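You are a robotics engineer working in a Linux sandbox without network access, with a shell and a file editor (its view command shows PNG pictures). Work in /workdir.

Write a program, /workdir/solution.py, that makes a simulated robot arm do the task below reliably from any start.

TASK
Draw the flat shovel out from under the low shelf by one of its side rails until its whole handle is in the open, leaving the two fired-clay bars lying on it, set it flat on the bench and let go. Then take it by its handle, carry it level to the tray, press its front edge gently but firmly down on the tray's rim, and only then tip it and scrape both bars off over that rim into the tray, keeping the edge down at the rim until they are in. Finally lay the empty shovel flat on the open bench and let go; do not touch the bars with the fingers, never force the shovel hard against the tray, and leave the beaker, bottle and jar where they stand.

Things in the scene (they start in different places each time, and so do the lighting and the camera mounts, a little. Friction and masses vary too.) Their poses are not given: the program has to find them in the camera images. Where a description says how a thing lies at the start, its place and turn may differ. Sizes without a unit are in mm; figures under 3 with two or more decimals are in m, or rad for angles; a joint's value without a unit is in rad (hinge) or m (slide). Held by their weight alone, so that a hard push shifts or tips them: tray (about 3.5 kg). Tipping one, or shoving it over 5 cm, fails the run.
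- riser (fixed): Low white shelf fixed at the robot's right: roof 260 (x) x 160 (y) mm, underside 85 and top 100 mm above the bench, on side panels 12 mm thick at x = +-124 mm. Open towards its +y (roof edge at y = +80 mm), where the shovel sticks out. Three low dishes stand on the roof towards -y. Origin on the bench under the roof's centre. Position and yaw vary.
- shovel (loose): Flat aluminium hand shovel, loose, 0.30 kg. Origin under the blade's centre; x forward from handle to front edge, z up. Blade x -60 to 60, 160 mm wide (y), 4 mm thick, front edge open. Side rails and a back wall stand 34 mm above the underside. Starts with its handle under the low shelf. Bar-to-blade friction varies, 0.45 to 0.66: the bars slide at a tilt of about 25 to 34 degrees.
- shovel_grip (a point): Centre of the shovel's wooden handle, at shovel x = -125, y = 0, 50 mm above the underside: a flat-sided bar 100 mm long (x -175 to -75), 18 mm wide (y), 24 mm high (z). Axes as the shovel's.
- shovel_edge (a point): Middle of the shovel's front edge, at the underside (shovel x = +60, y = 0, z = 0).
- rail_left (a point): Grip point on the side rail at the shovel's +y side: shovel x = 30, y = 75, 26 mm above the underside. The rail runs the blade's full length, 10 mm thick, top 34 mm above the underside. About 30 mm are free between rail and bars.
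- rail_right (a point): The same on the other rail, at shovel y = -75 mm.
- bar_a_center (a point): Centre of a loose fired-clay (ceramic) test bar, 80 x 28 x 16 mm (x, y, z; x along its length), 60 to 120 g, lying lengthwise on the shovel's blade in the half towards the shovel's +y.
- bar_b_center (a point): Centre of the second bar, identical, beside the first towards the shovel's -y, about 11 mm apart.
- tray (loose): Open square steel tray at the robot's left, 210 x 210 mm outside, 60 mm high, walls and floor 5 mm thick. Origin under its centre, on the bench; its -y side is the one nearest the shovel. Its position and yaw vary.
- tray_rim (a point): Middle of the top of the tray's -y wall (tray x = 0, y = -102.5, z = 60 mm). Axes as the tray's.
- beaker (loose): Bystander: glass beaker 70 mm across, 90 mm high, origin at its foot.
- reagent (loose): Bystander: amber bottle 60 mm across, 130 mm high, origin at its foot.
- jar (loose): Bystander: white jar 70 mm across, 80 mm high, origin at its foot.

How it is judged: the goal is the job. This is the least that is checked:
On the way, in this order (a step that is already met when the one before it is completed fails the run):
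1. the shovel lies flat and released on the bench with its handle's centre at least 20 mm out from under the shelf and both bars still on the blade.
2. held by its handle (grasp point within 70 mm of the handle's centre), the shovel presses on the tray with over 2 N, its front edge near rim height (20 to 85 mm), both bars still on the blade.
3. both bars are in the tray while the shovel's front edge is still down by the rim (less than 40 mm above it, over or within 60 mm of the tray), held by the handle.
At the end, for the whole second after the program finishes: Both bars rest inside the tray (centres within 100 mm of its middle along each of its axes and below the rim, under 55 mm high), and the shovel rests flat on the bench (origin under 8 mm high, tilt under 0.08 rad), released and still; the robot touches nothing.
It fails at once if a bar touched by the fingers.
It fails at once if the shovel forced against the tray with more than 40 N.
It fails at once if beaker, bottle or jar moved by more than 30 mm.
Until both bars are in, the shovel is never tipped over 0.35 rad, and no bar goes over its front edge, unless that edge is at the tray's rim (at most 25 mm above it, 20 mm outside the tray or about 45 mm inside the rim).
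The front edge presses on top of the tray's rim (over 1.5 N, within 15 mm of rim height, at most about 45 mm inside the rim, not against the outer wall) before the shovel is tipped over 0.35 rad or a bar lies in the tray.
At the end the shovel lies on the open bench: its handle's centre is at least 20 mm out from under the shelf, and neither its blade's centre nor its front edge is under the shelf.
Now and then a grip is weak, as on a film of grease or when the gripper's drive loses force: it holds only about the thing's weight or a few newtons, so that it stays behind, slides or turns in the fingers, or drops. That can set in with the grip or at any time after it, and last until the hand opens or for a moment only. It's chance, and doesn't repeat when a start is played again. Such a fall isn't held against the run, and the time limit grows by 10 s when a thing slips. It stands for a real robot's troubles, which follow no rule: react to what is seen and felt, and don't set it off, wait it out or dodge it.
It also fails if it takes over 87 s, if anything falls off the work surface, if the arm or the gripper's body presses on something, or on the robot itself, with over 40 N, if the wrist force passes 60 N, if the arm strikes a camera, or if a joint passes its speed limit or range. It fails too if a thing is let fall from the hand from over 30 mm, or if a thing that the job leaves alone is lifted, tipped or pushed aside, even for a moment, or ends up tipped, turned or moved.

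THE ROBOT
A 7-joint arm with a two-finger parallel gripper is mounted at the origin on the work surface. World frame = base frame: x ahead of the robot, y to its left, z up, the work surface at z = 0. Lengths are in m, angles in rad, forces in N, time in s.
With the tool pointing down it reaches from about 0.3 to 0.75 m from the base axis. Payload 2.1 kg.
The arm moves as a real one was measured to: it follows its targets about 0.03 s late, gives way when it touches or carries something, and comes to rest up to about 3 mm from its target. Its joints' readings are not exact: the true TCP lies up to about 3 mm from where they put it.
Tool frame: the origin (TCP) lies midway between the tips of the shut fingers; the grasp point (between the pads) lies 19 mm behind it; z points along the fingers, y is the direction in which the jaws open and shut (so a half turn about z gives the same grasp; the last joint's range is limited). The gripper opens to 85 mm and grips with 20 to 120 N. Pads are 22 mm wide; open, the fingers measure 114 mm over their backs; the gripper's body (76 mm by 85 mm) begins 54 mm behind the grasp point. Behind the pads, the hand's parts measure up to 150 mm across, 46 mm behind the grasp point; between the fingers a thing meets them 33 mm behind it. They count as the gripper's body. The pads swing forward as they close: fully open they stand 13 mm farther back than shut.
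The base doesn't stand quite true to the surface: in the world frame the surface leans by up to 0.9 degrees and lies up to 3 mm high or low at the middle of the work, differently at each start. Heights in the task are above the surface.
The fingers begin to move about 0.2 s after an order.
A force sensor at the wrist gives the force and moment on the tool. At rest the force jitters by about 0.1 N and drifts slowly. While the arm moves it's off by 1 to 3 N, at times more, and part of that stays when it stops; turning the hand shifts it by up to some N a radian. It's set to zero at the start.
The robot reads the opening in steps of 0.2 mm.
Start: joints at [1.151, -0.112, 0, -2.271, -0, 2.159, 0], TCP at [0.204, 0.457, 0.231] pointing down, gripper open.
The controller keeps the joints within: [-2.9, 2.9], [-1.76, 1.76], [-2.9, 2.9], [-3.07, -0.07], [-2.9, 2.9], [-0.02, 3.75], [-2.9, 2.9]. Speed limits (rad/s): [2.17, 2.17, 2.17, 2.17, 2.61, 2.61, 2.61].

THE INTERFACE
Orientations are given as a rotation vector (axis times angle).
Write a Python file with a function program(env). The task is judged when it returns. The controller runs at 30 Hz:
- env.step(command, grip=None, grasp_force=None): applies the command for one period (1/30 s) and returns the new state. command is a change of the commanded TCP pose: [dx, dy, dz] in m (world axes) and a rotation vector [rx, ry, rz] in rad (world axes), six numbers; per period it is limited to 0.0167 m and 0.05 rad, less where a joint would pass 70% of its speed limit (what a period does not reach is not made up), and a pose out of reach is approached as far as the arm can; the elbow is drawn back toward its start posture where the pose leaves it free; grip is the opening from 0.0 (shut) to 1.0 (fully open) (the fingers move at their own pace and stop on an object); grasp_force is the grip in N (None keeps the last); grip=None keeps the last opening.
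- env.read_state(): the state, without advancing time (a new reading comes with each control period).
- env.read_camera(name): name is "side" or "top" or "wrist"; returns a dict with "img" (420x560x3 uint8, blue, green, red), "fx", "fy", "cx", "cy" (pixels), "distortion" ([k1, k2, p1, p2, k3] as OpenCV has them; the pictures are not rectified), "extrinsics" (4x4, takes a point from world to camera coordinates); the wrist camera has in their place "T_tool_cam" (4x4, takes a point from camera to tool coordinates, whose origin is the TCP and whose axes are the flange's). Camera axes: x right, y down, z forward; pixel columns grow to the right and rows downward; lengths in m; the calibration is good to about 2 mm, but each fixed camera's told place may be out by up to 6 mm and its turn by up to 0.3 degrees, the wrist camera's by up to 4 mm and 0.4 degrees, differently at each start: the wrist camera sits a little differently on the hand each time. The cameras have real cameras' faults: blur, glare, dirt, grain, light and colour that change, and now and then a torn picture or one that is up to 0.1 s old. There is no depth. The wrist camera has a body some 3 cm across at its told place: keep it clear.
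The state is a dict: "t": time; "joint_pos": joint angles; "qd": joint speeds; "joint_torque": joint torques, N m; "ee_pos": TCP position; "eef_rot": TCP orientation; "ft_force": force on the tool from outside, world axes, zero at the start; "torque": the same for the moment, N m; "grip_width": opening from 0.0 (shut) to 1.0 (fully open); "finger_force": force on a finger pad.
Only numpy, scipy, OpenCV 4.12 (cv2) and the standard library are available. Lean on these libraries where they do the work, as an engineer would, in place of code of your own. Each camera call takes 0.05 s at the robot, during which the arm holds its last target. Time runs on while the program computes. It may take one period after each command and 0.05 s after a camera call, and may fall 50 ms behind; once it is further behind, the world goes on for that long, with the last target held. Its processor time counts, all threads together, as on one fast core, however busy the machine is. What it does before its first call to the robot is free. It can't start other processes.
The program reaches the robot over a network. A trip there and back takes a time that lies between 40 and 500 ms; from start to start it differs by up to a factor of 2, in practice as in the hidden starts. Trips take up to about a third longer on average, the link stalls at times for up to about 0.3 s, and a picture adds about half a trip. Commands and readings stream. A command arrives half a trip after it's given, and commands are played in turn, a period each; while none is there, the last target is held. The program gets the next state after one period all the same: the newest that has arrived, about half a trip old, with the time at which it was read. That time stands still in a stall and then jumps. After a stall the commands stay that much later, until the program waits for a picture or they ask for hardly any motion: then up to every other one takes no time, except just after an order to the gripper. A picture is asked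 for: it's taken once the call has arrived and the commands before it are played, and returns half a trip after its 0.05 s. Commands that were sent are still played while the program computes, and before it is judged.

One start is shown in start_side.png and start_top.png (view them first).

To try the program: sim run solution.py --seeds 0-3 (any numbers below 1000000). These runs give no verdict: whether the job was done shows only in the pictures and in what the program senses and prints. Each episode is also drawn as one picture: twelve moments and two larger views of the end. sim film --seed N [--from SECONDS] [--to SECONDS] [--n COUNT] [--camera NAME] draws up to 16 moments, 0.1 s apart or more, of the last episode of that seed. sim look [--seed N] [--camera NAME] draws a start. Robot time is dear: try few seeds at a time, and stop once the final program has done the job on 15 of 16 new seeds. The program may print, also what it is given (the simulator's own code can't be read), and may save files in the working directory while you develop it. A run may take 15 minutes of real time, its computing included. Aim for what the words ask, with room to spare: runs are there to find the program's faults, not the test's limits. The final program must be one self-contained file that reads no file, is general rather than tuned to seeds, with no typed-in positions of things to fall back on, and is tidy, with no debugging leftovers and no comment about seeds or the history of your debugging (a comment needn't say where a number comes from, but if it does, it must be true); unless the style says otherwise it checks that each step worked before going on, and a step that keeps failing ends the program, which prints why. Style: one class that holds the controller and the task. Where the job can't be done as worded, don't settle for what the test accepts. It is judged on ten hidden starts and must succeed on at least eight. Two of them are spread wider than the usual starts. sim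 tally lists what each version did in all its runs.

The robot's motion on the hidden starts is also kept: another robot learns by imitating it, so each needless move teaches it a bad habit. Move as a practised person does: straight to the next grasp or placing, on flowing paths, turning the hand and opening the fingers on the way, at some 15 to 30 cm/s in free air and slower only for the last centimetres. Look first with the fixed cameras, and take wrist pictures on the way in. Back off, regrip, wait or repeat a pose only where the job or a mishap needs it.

View /workdir/start_side.png

View /workdir/start_top.png

```bash
cd /workdir; ls -la; sim --help; sim run --help; sim film --help; sim look --help; nproc; python3 -c "import scipy,numpy,sys;print(scipy.__version__,numpy.__version__,sys.version)"
```

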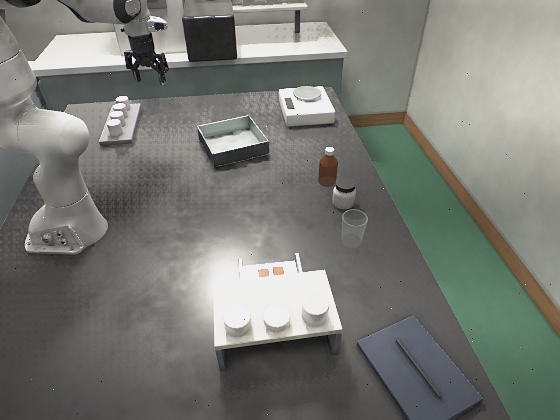

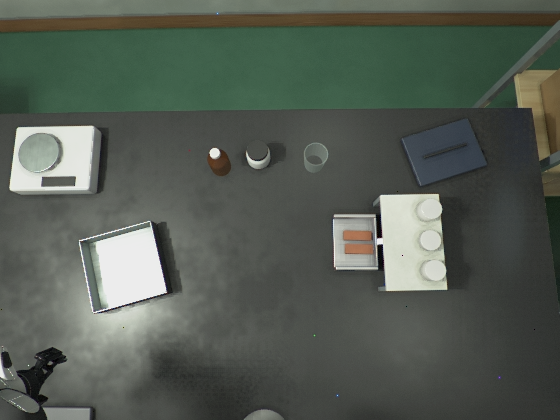

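```text
total 572
drwxr-xr-x  3 agent agent   4096 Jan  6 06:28 .
drwxr-xr-x 23 root  root    4096 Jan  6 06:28 ..
drwxr-xr-x  2 agent agent   4096 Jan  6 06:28 pics
-rw-r--r--  1 agent agent 301934 Jan  1  1970 start_side.png
-rw-r--r--  1 agent agent 269820 Jan  1  1970 start_top.png
usage: sim [-h] {run,look,film,tally} ...

positional arguments:
  {run,look,film,tally}

options:
  -h, --help            show this help message and exit
usage: sim run [-h] [--seeds SEEDS] [--film] program

positional arguments:
  program

options:
  -h, --help     show this help message and exit
  --seeds SEEDS
  --film
usage: sim film [-h] [--seed SEED] [--from START] [--to STOP] [--n N]
                [--camera CAMERA]

options:
  -h, --help       show this help message and exit
  --seed SEED
  --from START
  --to STOP
  --n N
  --camera CAMERA
usage: sim look [-h] [--seed SEED] [--camera CAMERA]

options:
  -h, --help       show this help message and exit
  --seed SEED
  --camera CAMERA
4
1.16.1 2.3.5 3.13.15 (main, Aug  5 2026, 12:25:43) [GCC 15.3.0]
```

```bash
cd /workdir; mkdir -p d; cat > probe.py <<'E'
import numpy as np, pickle, cv2, time, os
def program(env):
    s=env.read_state(); print(s)
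    o={'s':s}
    for c in ['top','side','wrist']:
        o[c]=env.read_camera(c); print(c, env.read_state()['t'])
        print({k:np.round(v,4).tolist() for k,v in o[c].items() if k!='img'})
    o['top2']=env.read_camera('top')
    n=len([f for f in os.listdir('d') if f.startswith('start')])
    pickle.dump(o,open(f'd/start{int(time.time()*1000)}_{os.getpid()}.pkl','wb'))
E
sim run probe.py --seeds 0-1; ls d pics; sim tally
```

```bash
cd /workdir; sim look --seed 2 --camera top; sim look --seed 2 --camera wrist;  sim look --seed 3; ls pics
```

```text
seed 0: ran (1.92 s)
  peaks (forces smoothed over 0.04 s; joint_speed as a share of its limit): {'wrist_N': 0.03, 'joint_speed': 0.0}
  printed:
    {'t': 0.0, 'joint_pos': array([ 1.15082225e+00, -1.12365798e-01,  8.92962151e-06, -2.27316604e+00,
           -8.15292643e-05,  2.15957793e+00,  1.74306564e-05]), 'qd': array([-1.42973836e-03, -4.44324945e-04, -1.11043088e-03, -9.17218959e-05,
            6.64411706e-04,  2.17152516e-03,  2.90179515e-04]), 'joint_torque': array([-2.05704119e-02, -2.66908489e+01, -1.40819983e-01,  2.32356989e+01,
            5.82709211e-01,  2.67857081e+00,  9.07968683e-02]), 'ee_pos': array([0.20354563, 0.4558007 , 0.23065905]), 'eef_rot': array([ 2.63505953e+00,  1.70924598e+00, -1.55166278e-03]), 'ft_force': array([0., 0., 0.]), 'torque': array([-0.00438131, -0.00283399, -0.00659018]), 'finger_force': 0.0, 'grip_width': 1.0003981264637}
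    top 0.1083
    {'fx': 405.2242, 'fy': 405.0492, 'cx': 279.6808, 'cy': 214.365, 'distortion': [-0.0074, -0.0532, -0.0006, 0.0, 0.0362], 'extrinsics': [[-0.0253, -0.9996, -0.0105, -0.0514], [-0.9773, 0.027, -0.21, 0.6068], [0.2102, 0.005, -0.9777, 1.0824], [0.0, 0.0, 0.0, 1.0]]}
    side 0.2583
    {'fx': 403.4275, 'fy': 403.2992, 'cx': 281.775, 'cy': 209.2258, 'distortion': [0.0076, -0.0499, -0.0001, -0.0005, 0.0331], 'extrinsics': [[0.9883, -0.1522, 0.0046, -0.6089], [-0.0945, -0.6371, -0.765, 0.0673], [0.1193, 0.7556, -0.6441, 1.1588], [0.0, 0.0, 0.0, 1.0]]}
    wrist 0.45
    {'fx': 301.1312, 'fy': 301.14, 'cx': 279.5, 'cy': 209.5, 'distortion': [-0.1849, 0.02, 0.0, 0.0, 0.0], 'T_tool_cam': [[-0.0, 0.9585, 0.2853, -0.0723], [-1.0, 0.0001, -0.0004, -0.0167], [-0.0004, -0.2853, 0.9585, -0.1426], [0.0, 0.0, 0.0, 1.0]]}
seed 1: ran (1.82 s)
  peaks (forces smoothed over 0.04 s; joint_speed as a share of its limit): {'wrist_N': 0.03, 'joint_speed': 0.0}
  printed:
    {'t': 0.0, 'joint_pos': array([ 1.15085564e+00, -1.12357102e-01,  1.10708472e-06, -2.27316921e+00,
           -8.07803710e-05,  2.15959309e+00,  5.80429526e-06]), 'qd': array([-1.19755881e-03,  3.22756394e-05,  1.47349838e-03,  9.58566392e-04,
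            7.09879663e-04,  1.22791155e-03,  5.98686151e-04]), 'joint_torque': array([ -0.24214448, -26.34585808,  -0.37328836,  23.36137419,
             0.59507181,   2.70992012,   0.09357715]), 'ee_pos': array([0.20353456, 0.45580785, 0.2306546 ]), 'eef_rot': array([ 2.63503061e+00,  1.70929617e+00, -1.54859705e-03]), 'ft_force': array([0., 0., 0.]), 'torque': array([ 0.00650326, -0.01487915,  0.00440215]), 'finger_force': 0.0, 'grip_width': 1.0003981264637}
    top 0.1083
    {'fx': 405.2242, 'fy': 405.0492, 'cx': 279.6808, 'cy': 214.365, 'distortion': [-0.0074, -0.0532, -0.0006, 0.0, 0.0362], 'extrinsics': [[-0.0399, -0.9992, -0.0083, -0.0272], [-0.9777, 0.0408, -0.2059, 0.6038], [0.206, -0.0001, -0.9785, 1.1061], [0.0, 0.0, 0.0, 1.0]]}
    side 0.2167
    {'fx': 403.4275, 'fy': 403.2992, 'cx': 281.775, 'cy': 209.2258, 'distortion': [0.0076, -0.0499, -0.0001, -0.0005, 0.0331], 'extrinsics': [[0.984, -0.1748, -0.0336, -0.6021], [-0.1407, -0.6475, -0.749, 0.0977], [0.1092, 0.7417, -0.6617, 1.1617], [0.0, 0.0, 0.0, 1.0]]}
    wrist 0.3667
    {'fx': 301.1312, 'fy': 301.14, 'cx': 279.5, 'cy': 209.5, 'distortion': [-0.1849, 0.02, 0.0, 0.0, 0.0], 'T_tool_cam': [[-0.0, 0.9585, 0.2853, -0.0723], [-1.0, 0.0001, -0.0004, -0.0167], [-0.0004, -0.2853, 0.9585, -0.1426], [0.0, 0.0, 0.0, 1.0]]}
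2 run
d:
start1799216944746_894.pkl
start1799216945167_893.pkl

pics:
version 1, probe.py: 2 runs, on seeds 0-1; peak wrist force 0 N, highest fall 0 mm, largest shift of a thing to be left alone 0 mm
The program as it stands hasn't run.
```

```text
picture: /workdir/pics/look_1.png
picture: /workdir/pics/look_2.png
picture: /workdir/pics/look_3.png
look_1.png
look_2.png
look_3.png
```

View /workdir/pics/look_1.png

View /workdir/pics/look_2.png

View /workdir/pics/look_3.png

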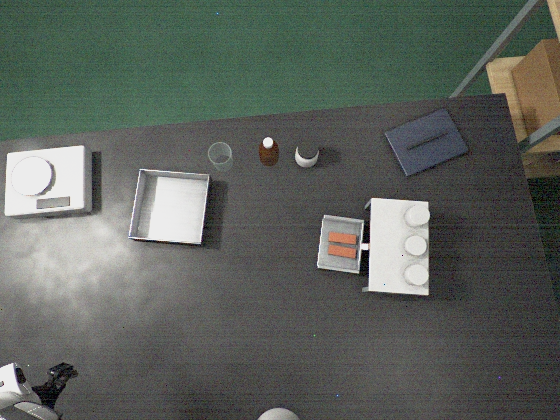

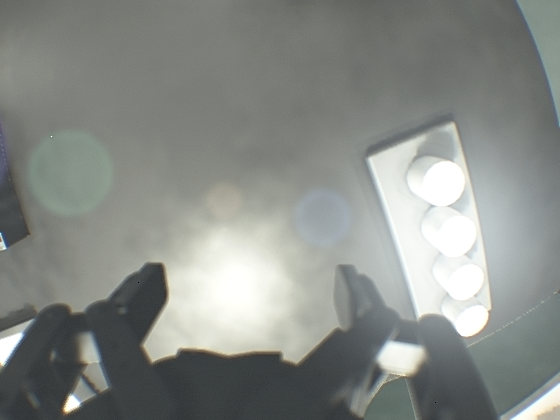

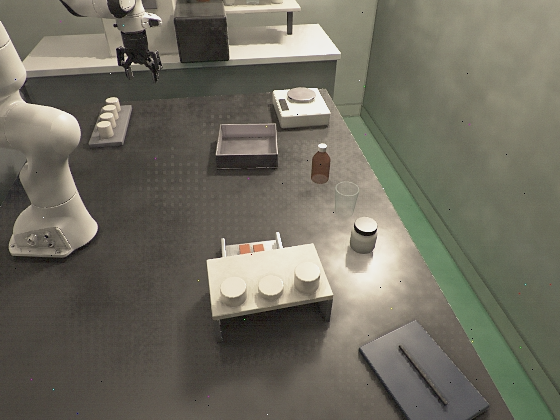

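```bash
cd /workdir; cat > probe.py <<'E'
import numpy as np, pickle, cv2, time, os
def program(env):
    s=env.read_state()
    o={'s':s}
    for c in ['top','side']:
        o[c]=env.read_camera(c)
    o['top2']=env.read_camera('top')
    f=f'd/start{int(time.time()*1000)}_{os.getpid()}.pkl'
    pickle.dump(o,open(f,'wb')); print(f, env.read_state()['t'])
E
sim run probe.py --seeds 2-19 | grep -E "seed|pkl"
cat > mont.py <<'E'
import pickle,glob,cv2,numpy as np
fs=sorted(glob.glob('d/start*.pkl'))
for cam in ['top','side']:
  ims=[pickle.load(open(f,'rb'))[cam]['img'].copy() for f in fs]
  for i,m in enumerate(ims): cv2.putText(m,str(i),(5,20),0,.7,(0,255,255),2)
  for k in range(0,20,12):
    s=ims[k:k+12]; s+= [0*s[0]]*(12-len(s))
    cv2.imwrite(f'pics/m_{cam}{k}.png',np.vstack([np.hstack(s[r*4:r*4+4]) for r in range(3)]))
E
python3 mont.py
```

```text
seed 2: ran (1.91 s)
    d/start1799216996664_1511.pkl 0.5667
seed 3: ran (1.64 s)
    d/start1799216996975_1518.pkl 0.325
seed 4: ran (1.67 s)
    d/start1799217000292_1516.pkl 0.35
seed 5: ran (1.91 s)
    d/start1799216999532_1514.pkl 0.575
seed 6: ran (1.7 s)
    d/start1799217007384_1970.pkl 0.375
seed 7: ran (1.66 s)
    d/start1799217008013_1973.pkl 0.3333
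seed 8: ran (1.79 s)
    d/start1799217010932_2123.pkl 0.4583
seed 9: ran (1.66 s)
    d/start1799217011896_2126.pkl 0.325
seed 10: ran (1.71 s)
    d/start1799217017915_2476.pkl 0.375
seed 11: ran (1.8 s)
    d/start1799217017414_2480.pkl 0.4583
seed 12: ran (1.66 s)
    d/start1799217022373_2727.pkl 0.3417
seed 13: ran (1.77 s)
    d/start1799217023305_2732.pkl 0.4417
seed 14: ran (1.72 s)
    d/start1799217029307_3030.pkl 0.4
seed 15: ran (1.67 s)
    d/start1799217028208_3034.pkl 0.3583
seed 16: ran (1.7 s)
    d/start1799217032524_3331.pkl 0.375
seed 17: ran (1.81 s)
    d/start1799217033944_3335.pkl 0.4667
seed 18: ran (1.8 s)
    d/start1799217037737_3634.pkl 0.4667
seed 19: ran (1.81 s)
    d/start1799217038517_3687.pkl 0.4833
```

View /workdir/pics/m_top0.png

View /workdir/pics/m_top12.png

View /workdir/pics/m_side0.png

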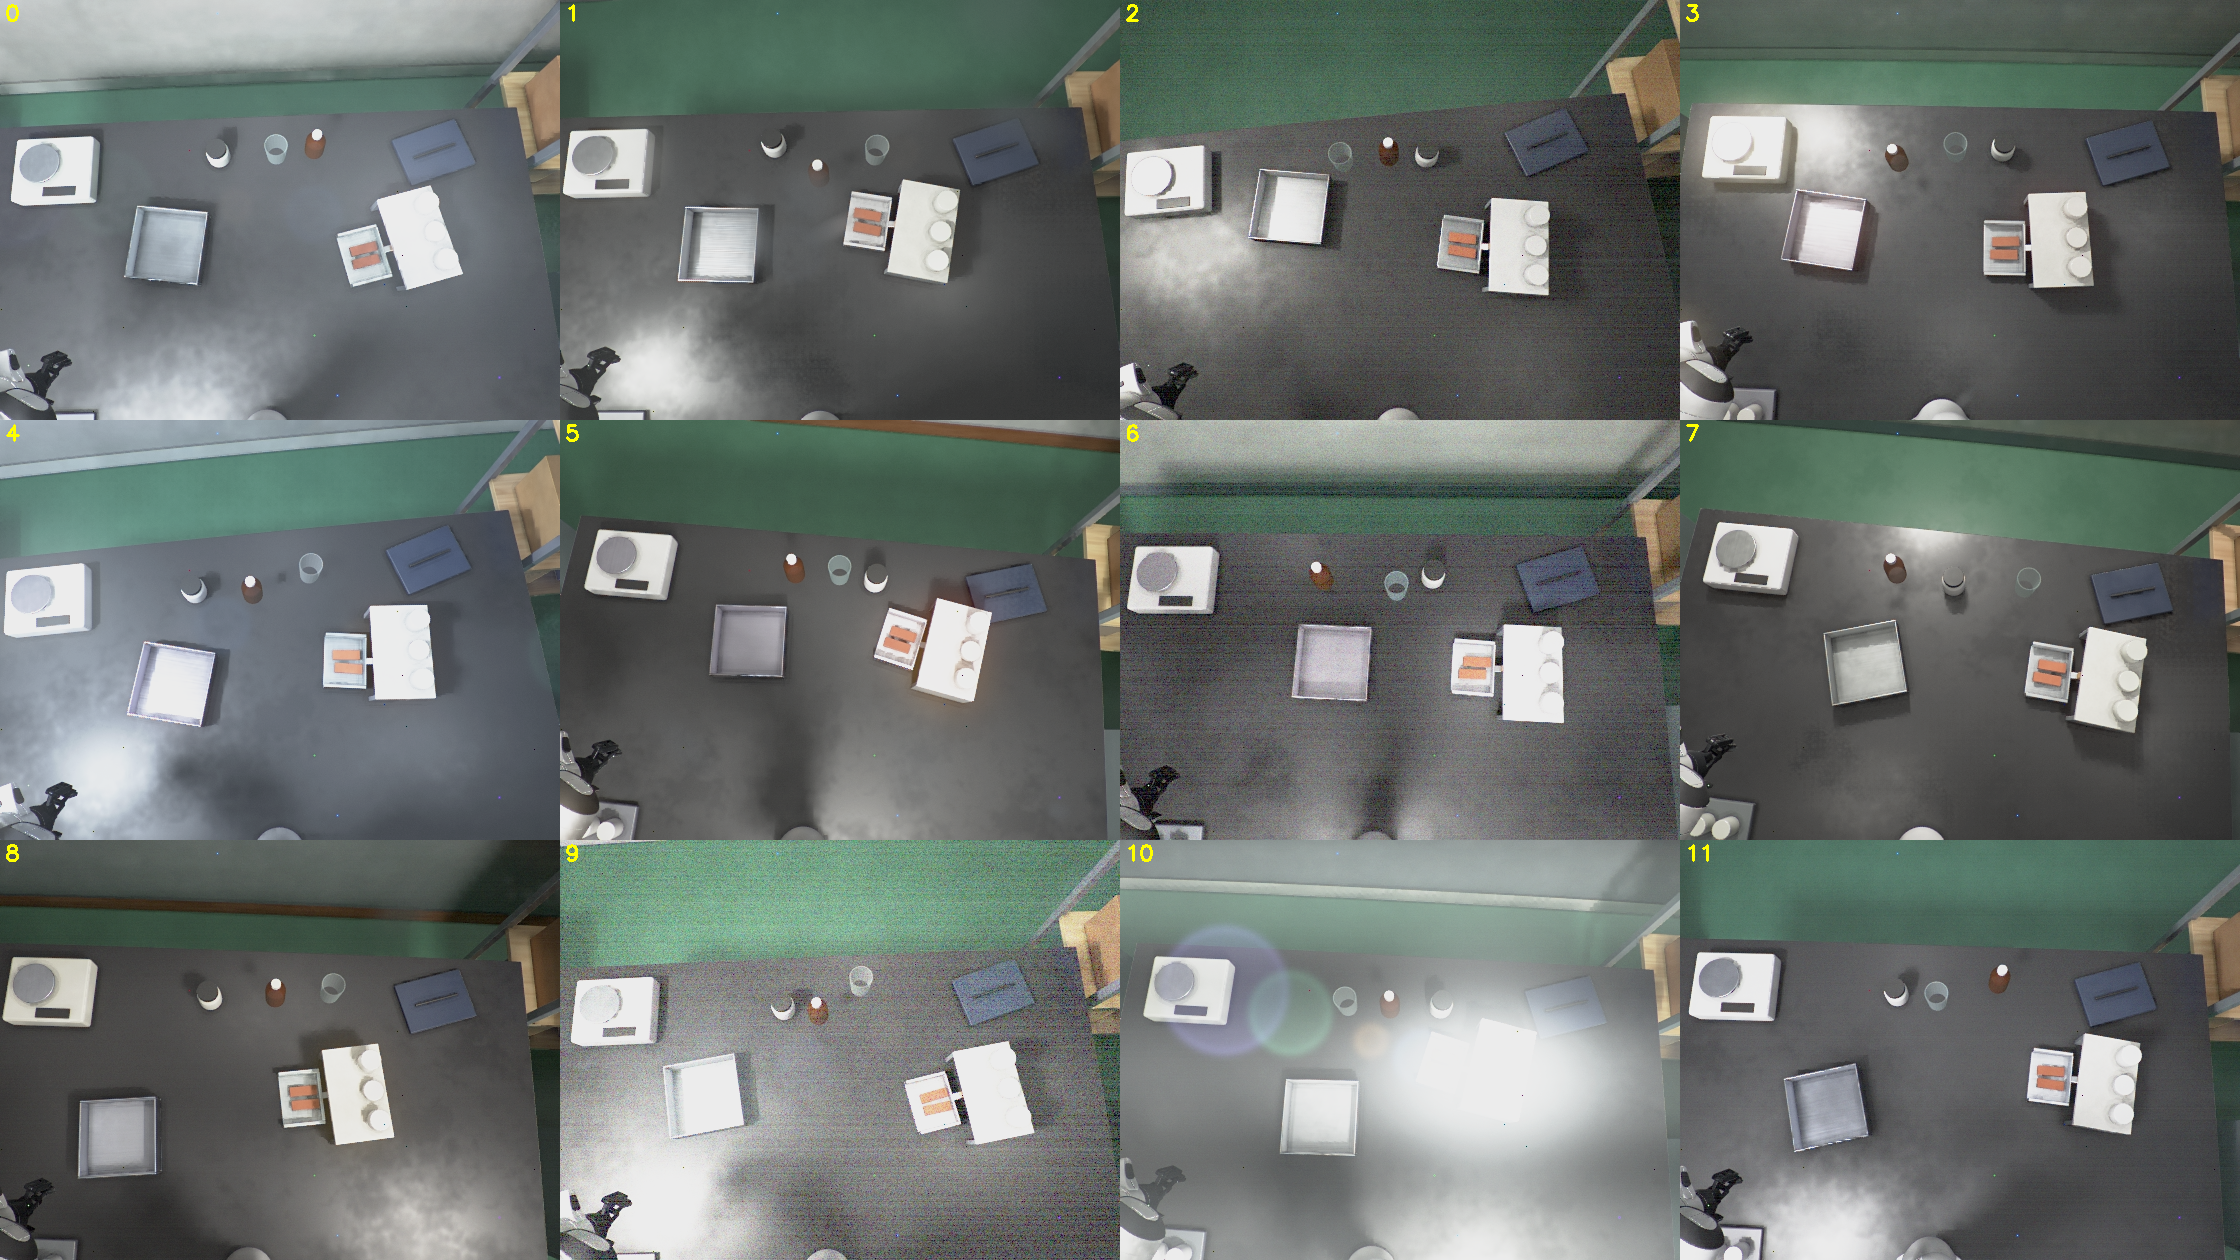

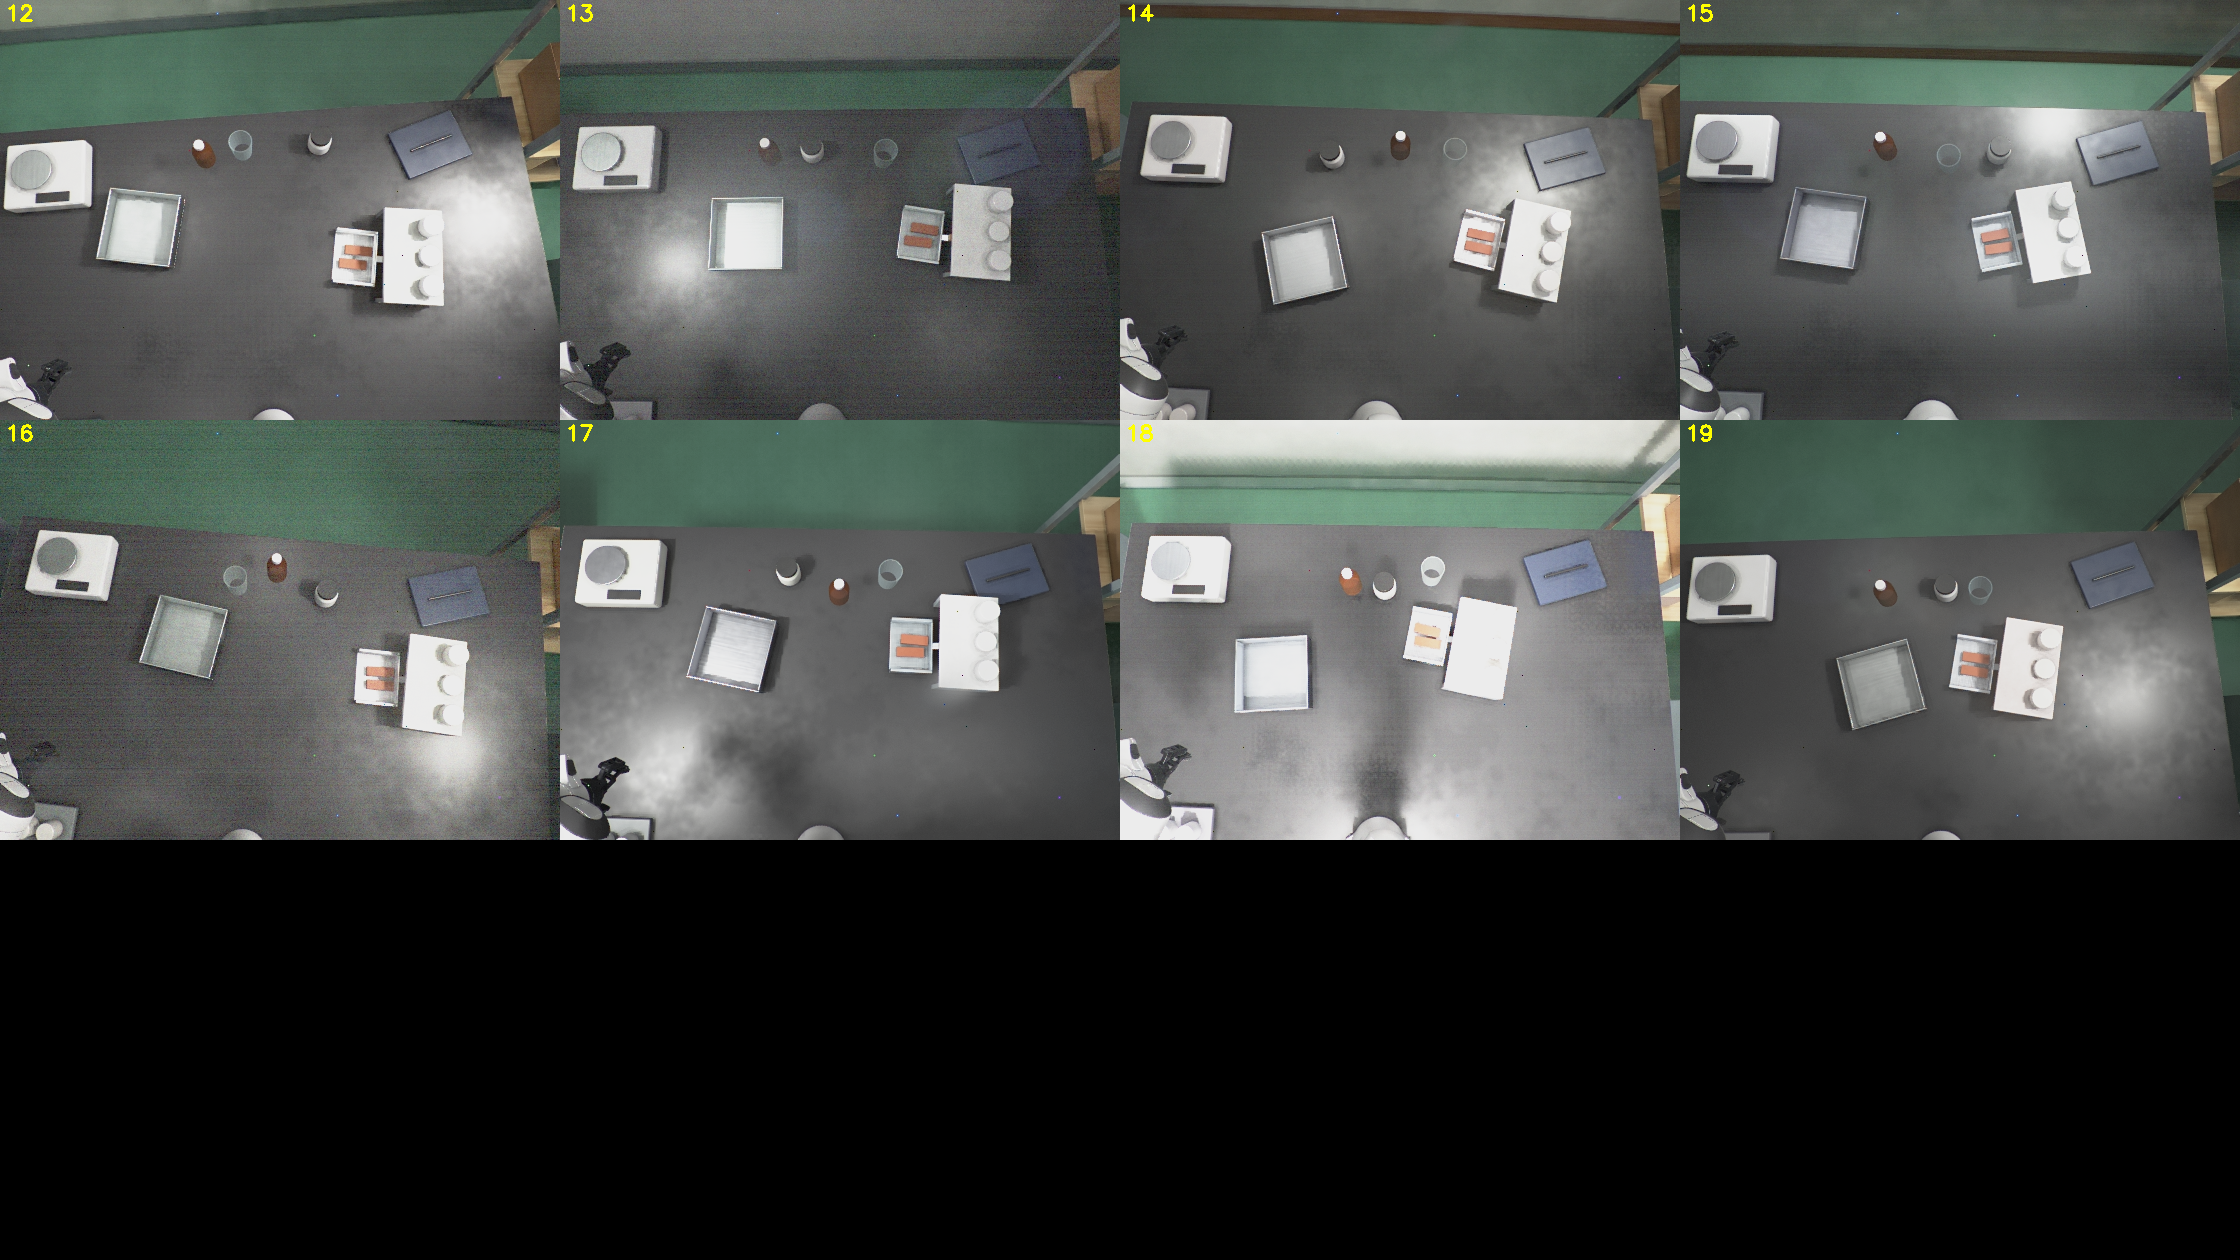

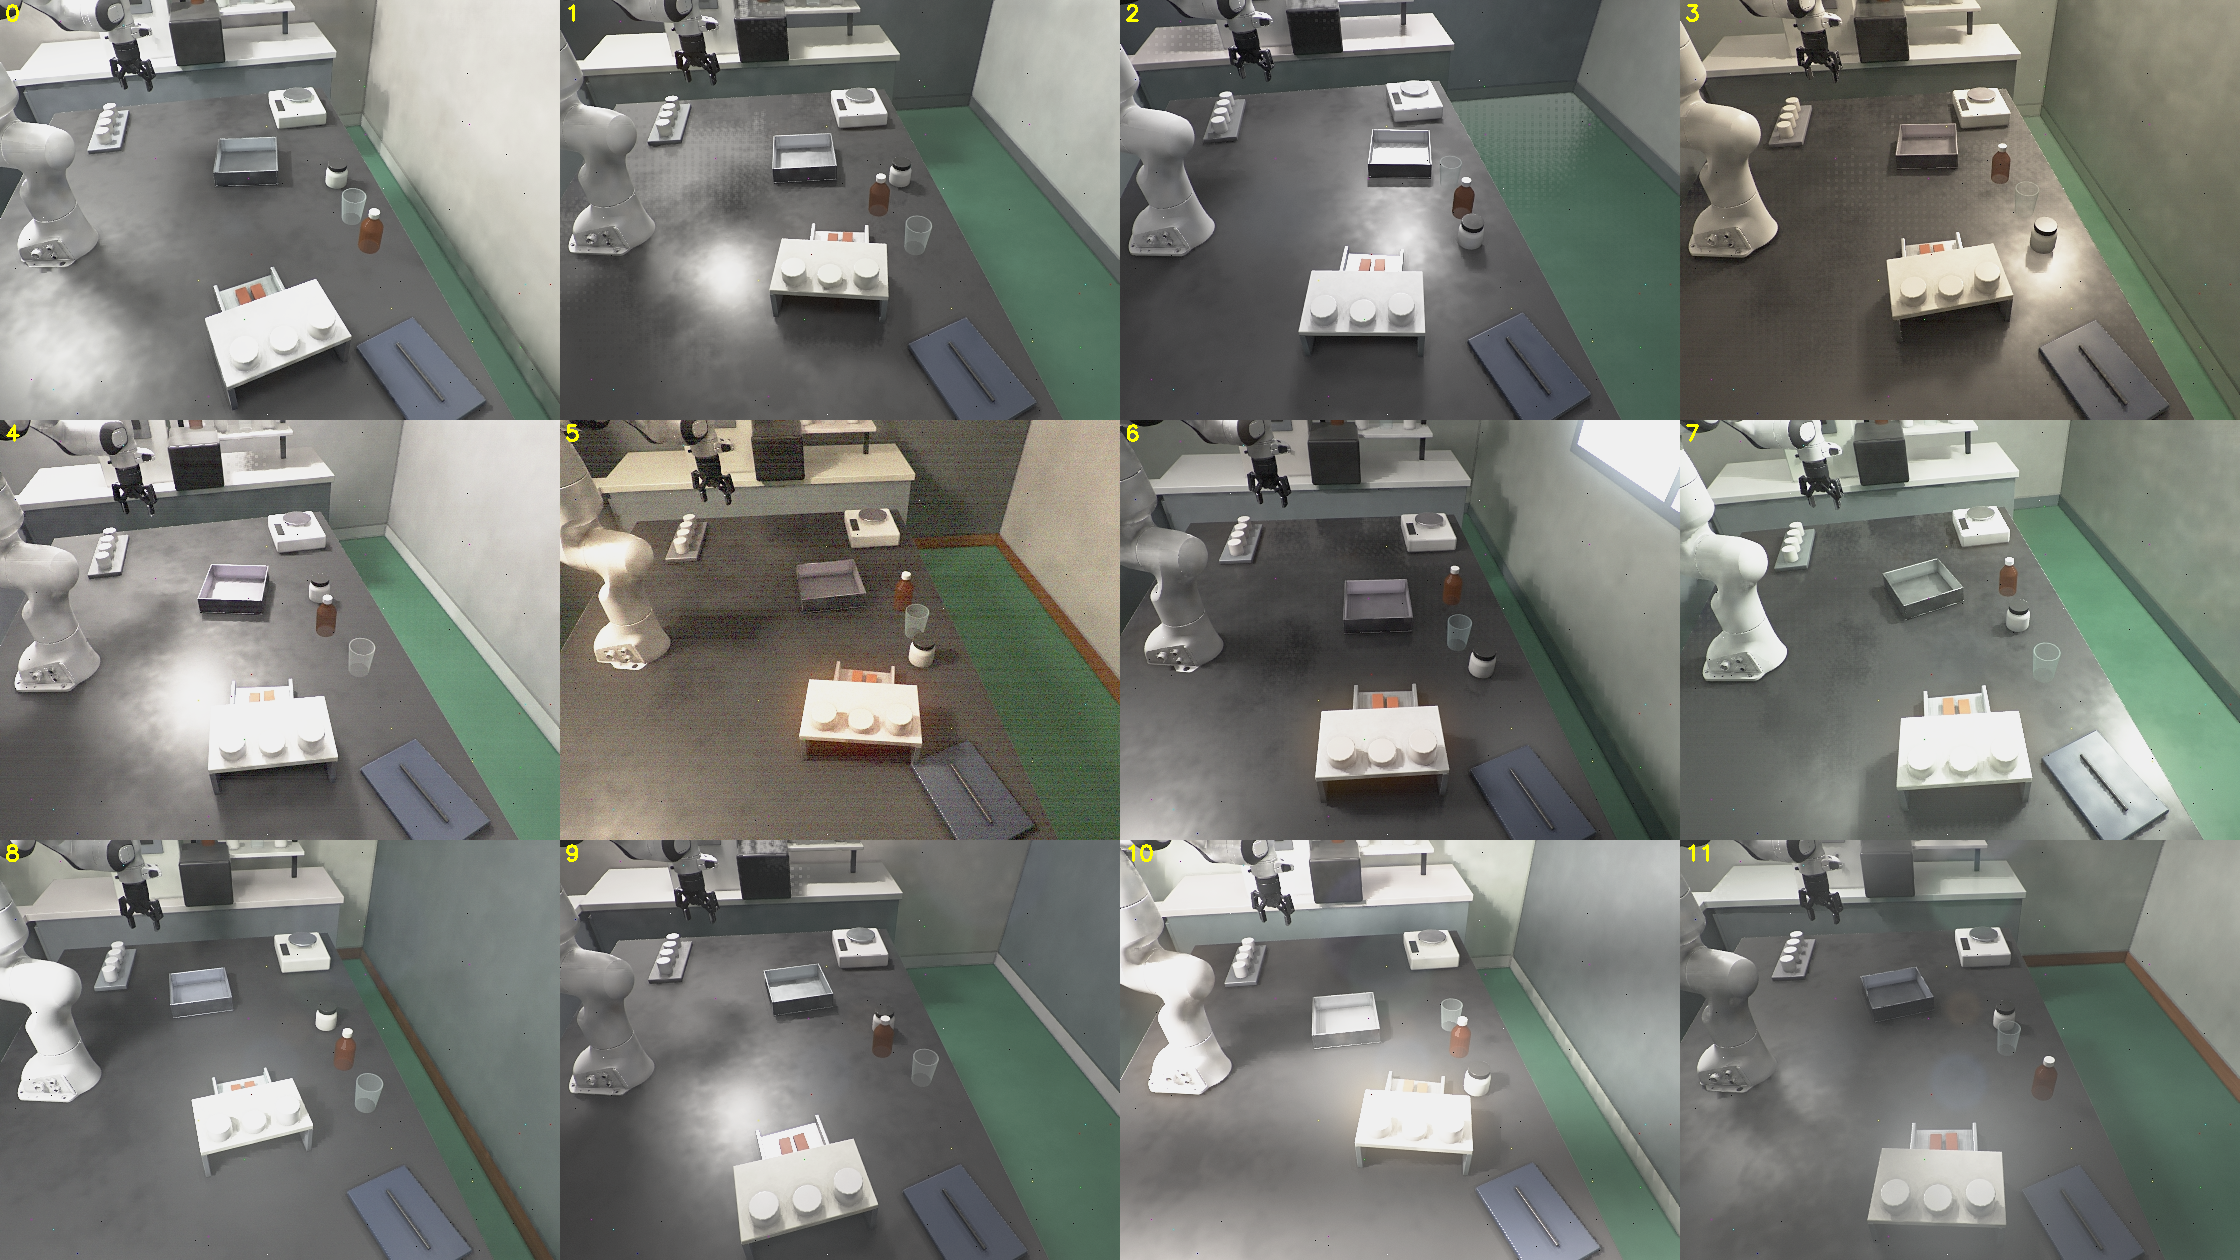

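```bash
cd /workdir; cat > z.py <<'E'
import pickle,glob,cv2,numpy as np
fs=sorted(glob.glob('d/start*.pkl'))
def ortho(c,z,x0,x1,y0,y1,r):
    X,Y=np.meshgrid(np.arange(x1,x0,-r),np.arange(y1,y0,-r),indexing='ij')
    P=np.stack([X,Y,0*X+z],-1).reshape(-1,3);E=np.array(c['extrinsics'])
    K=np.array([[c['fx'],0,c['cx']],[0,c['fy'],c['cy']],[0,0,1]])
    uv=cv2.projectPoints(P,cv2.Rodrigues(E[:3,:3])[0],E[:3,3],K,np.array(c['distortion']))[0].reshape(*X.shape,2).astype('f4')
    return cv2.remap(c['img'],uv,None,cv2.INTER_CUBIC)
o=[]
for i in [3,19,10,18]:
    d=pickle.load(open(fs[i],'rb'))
    o.append(np.hstack([ortho(d['top2'],.03,.3,.8,-.55,.45,.001),ortho(d['side'],.03,.3,.8,-.55,.45,.001)]))
cv2.imwrite('pics/z.png',np.vstack(o))
E
python3 z.py
```

View /workdir/pics/z.png

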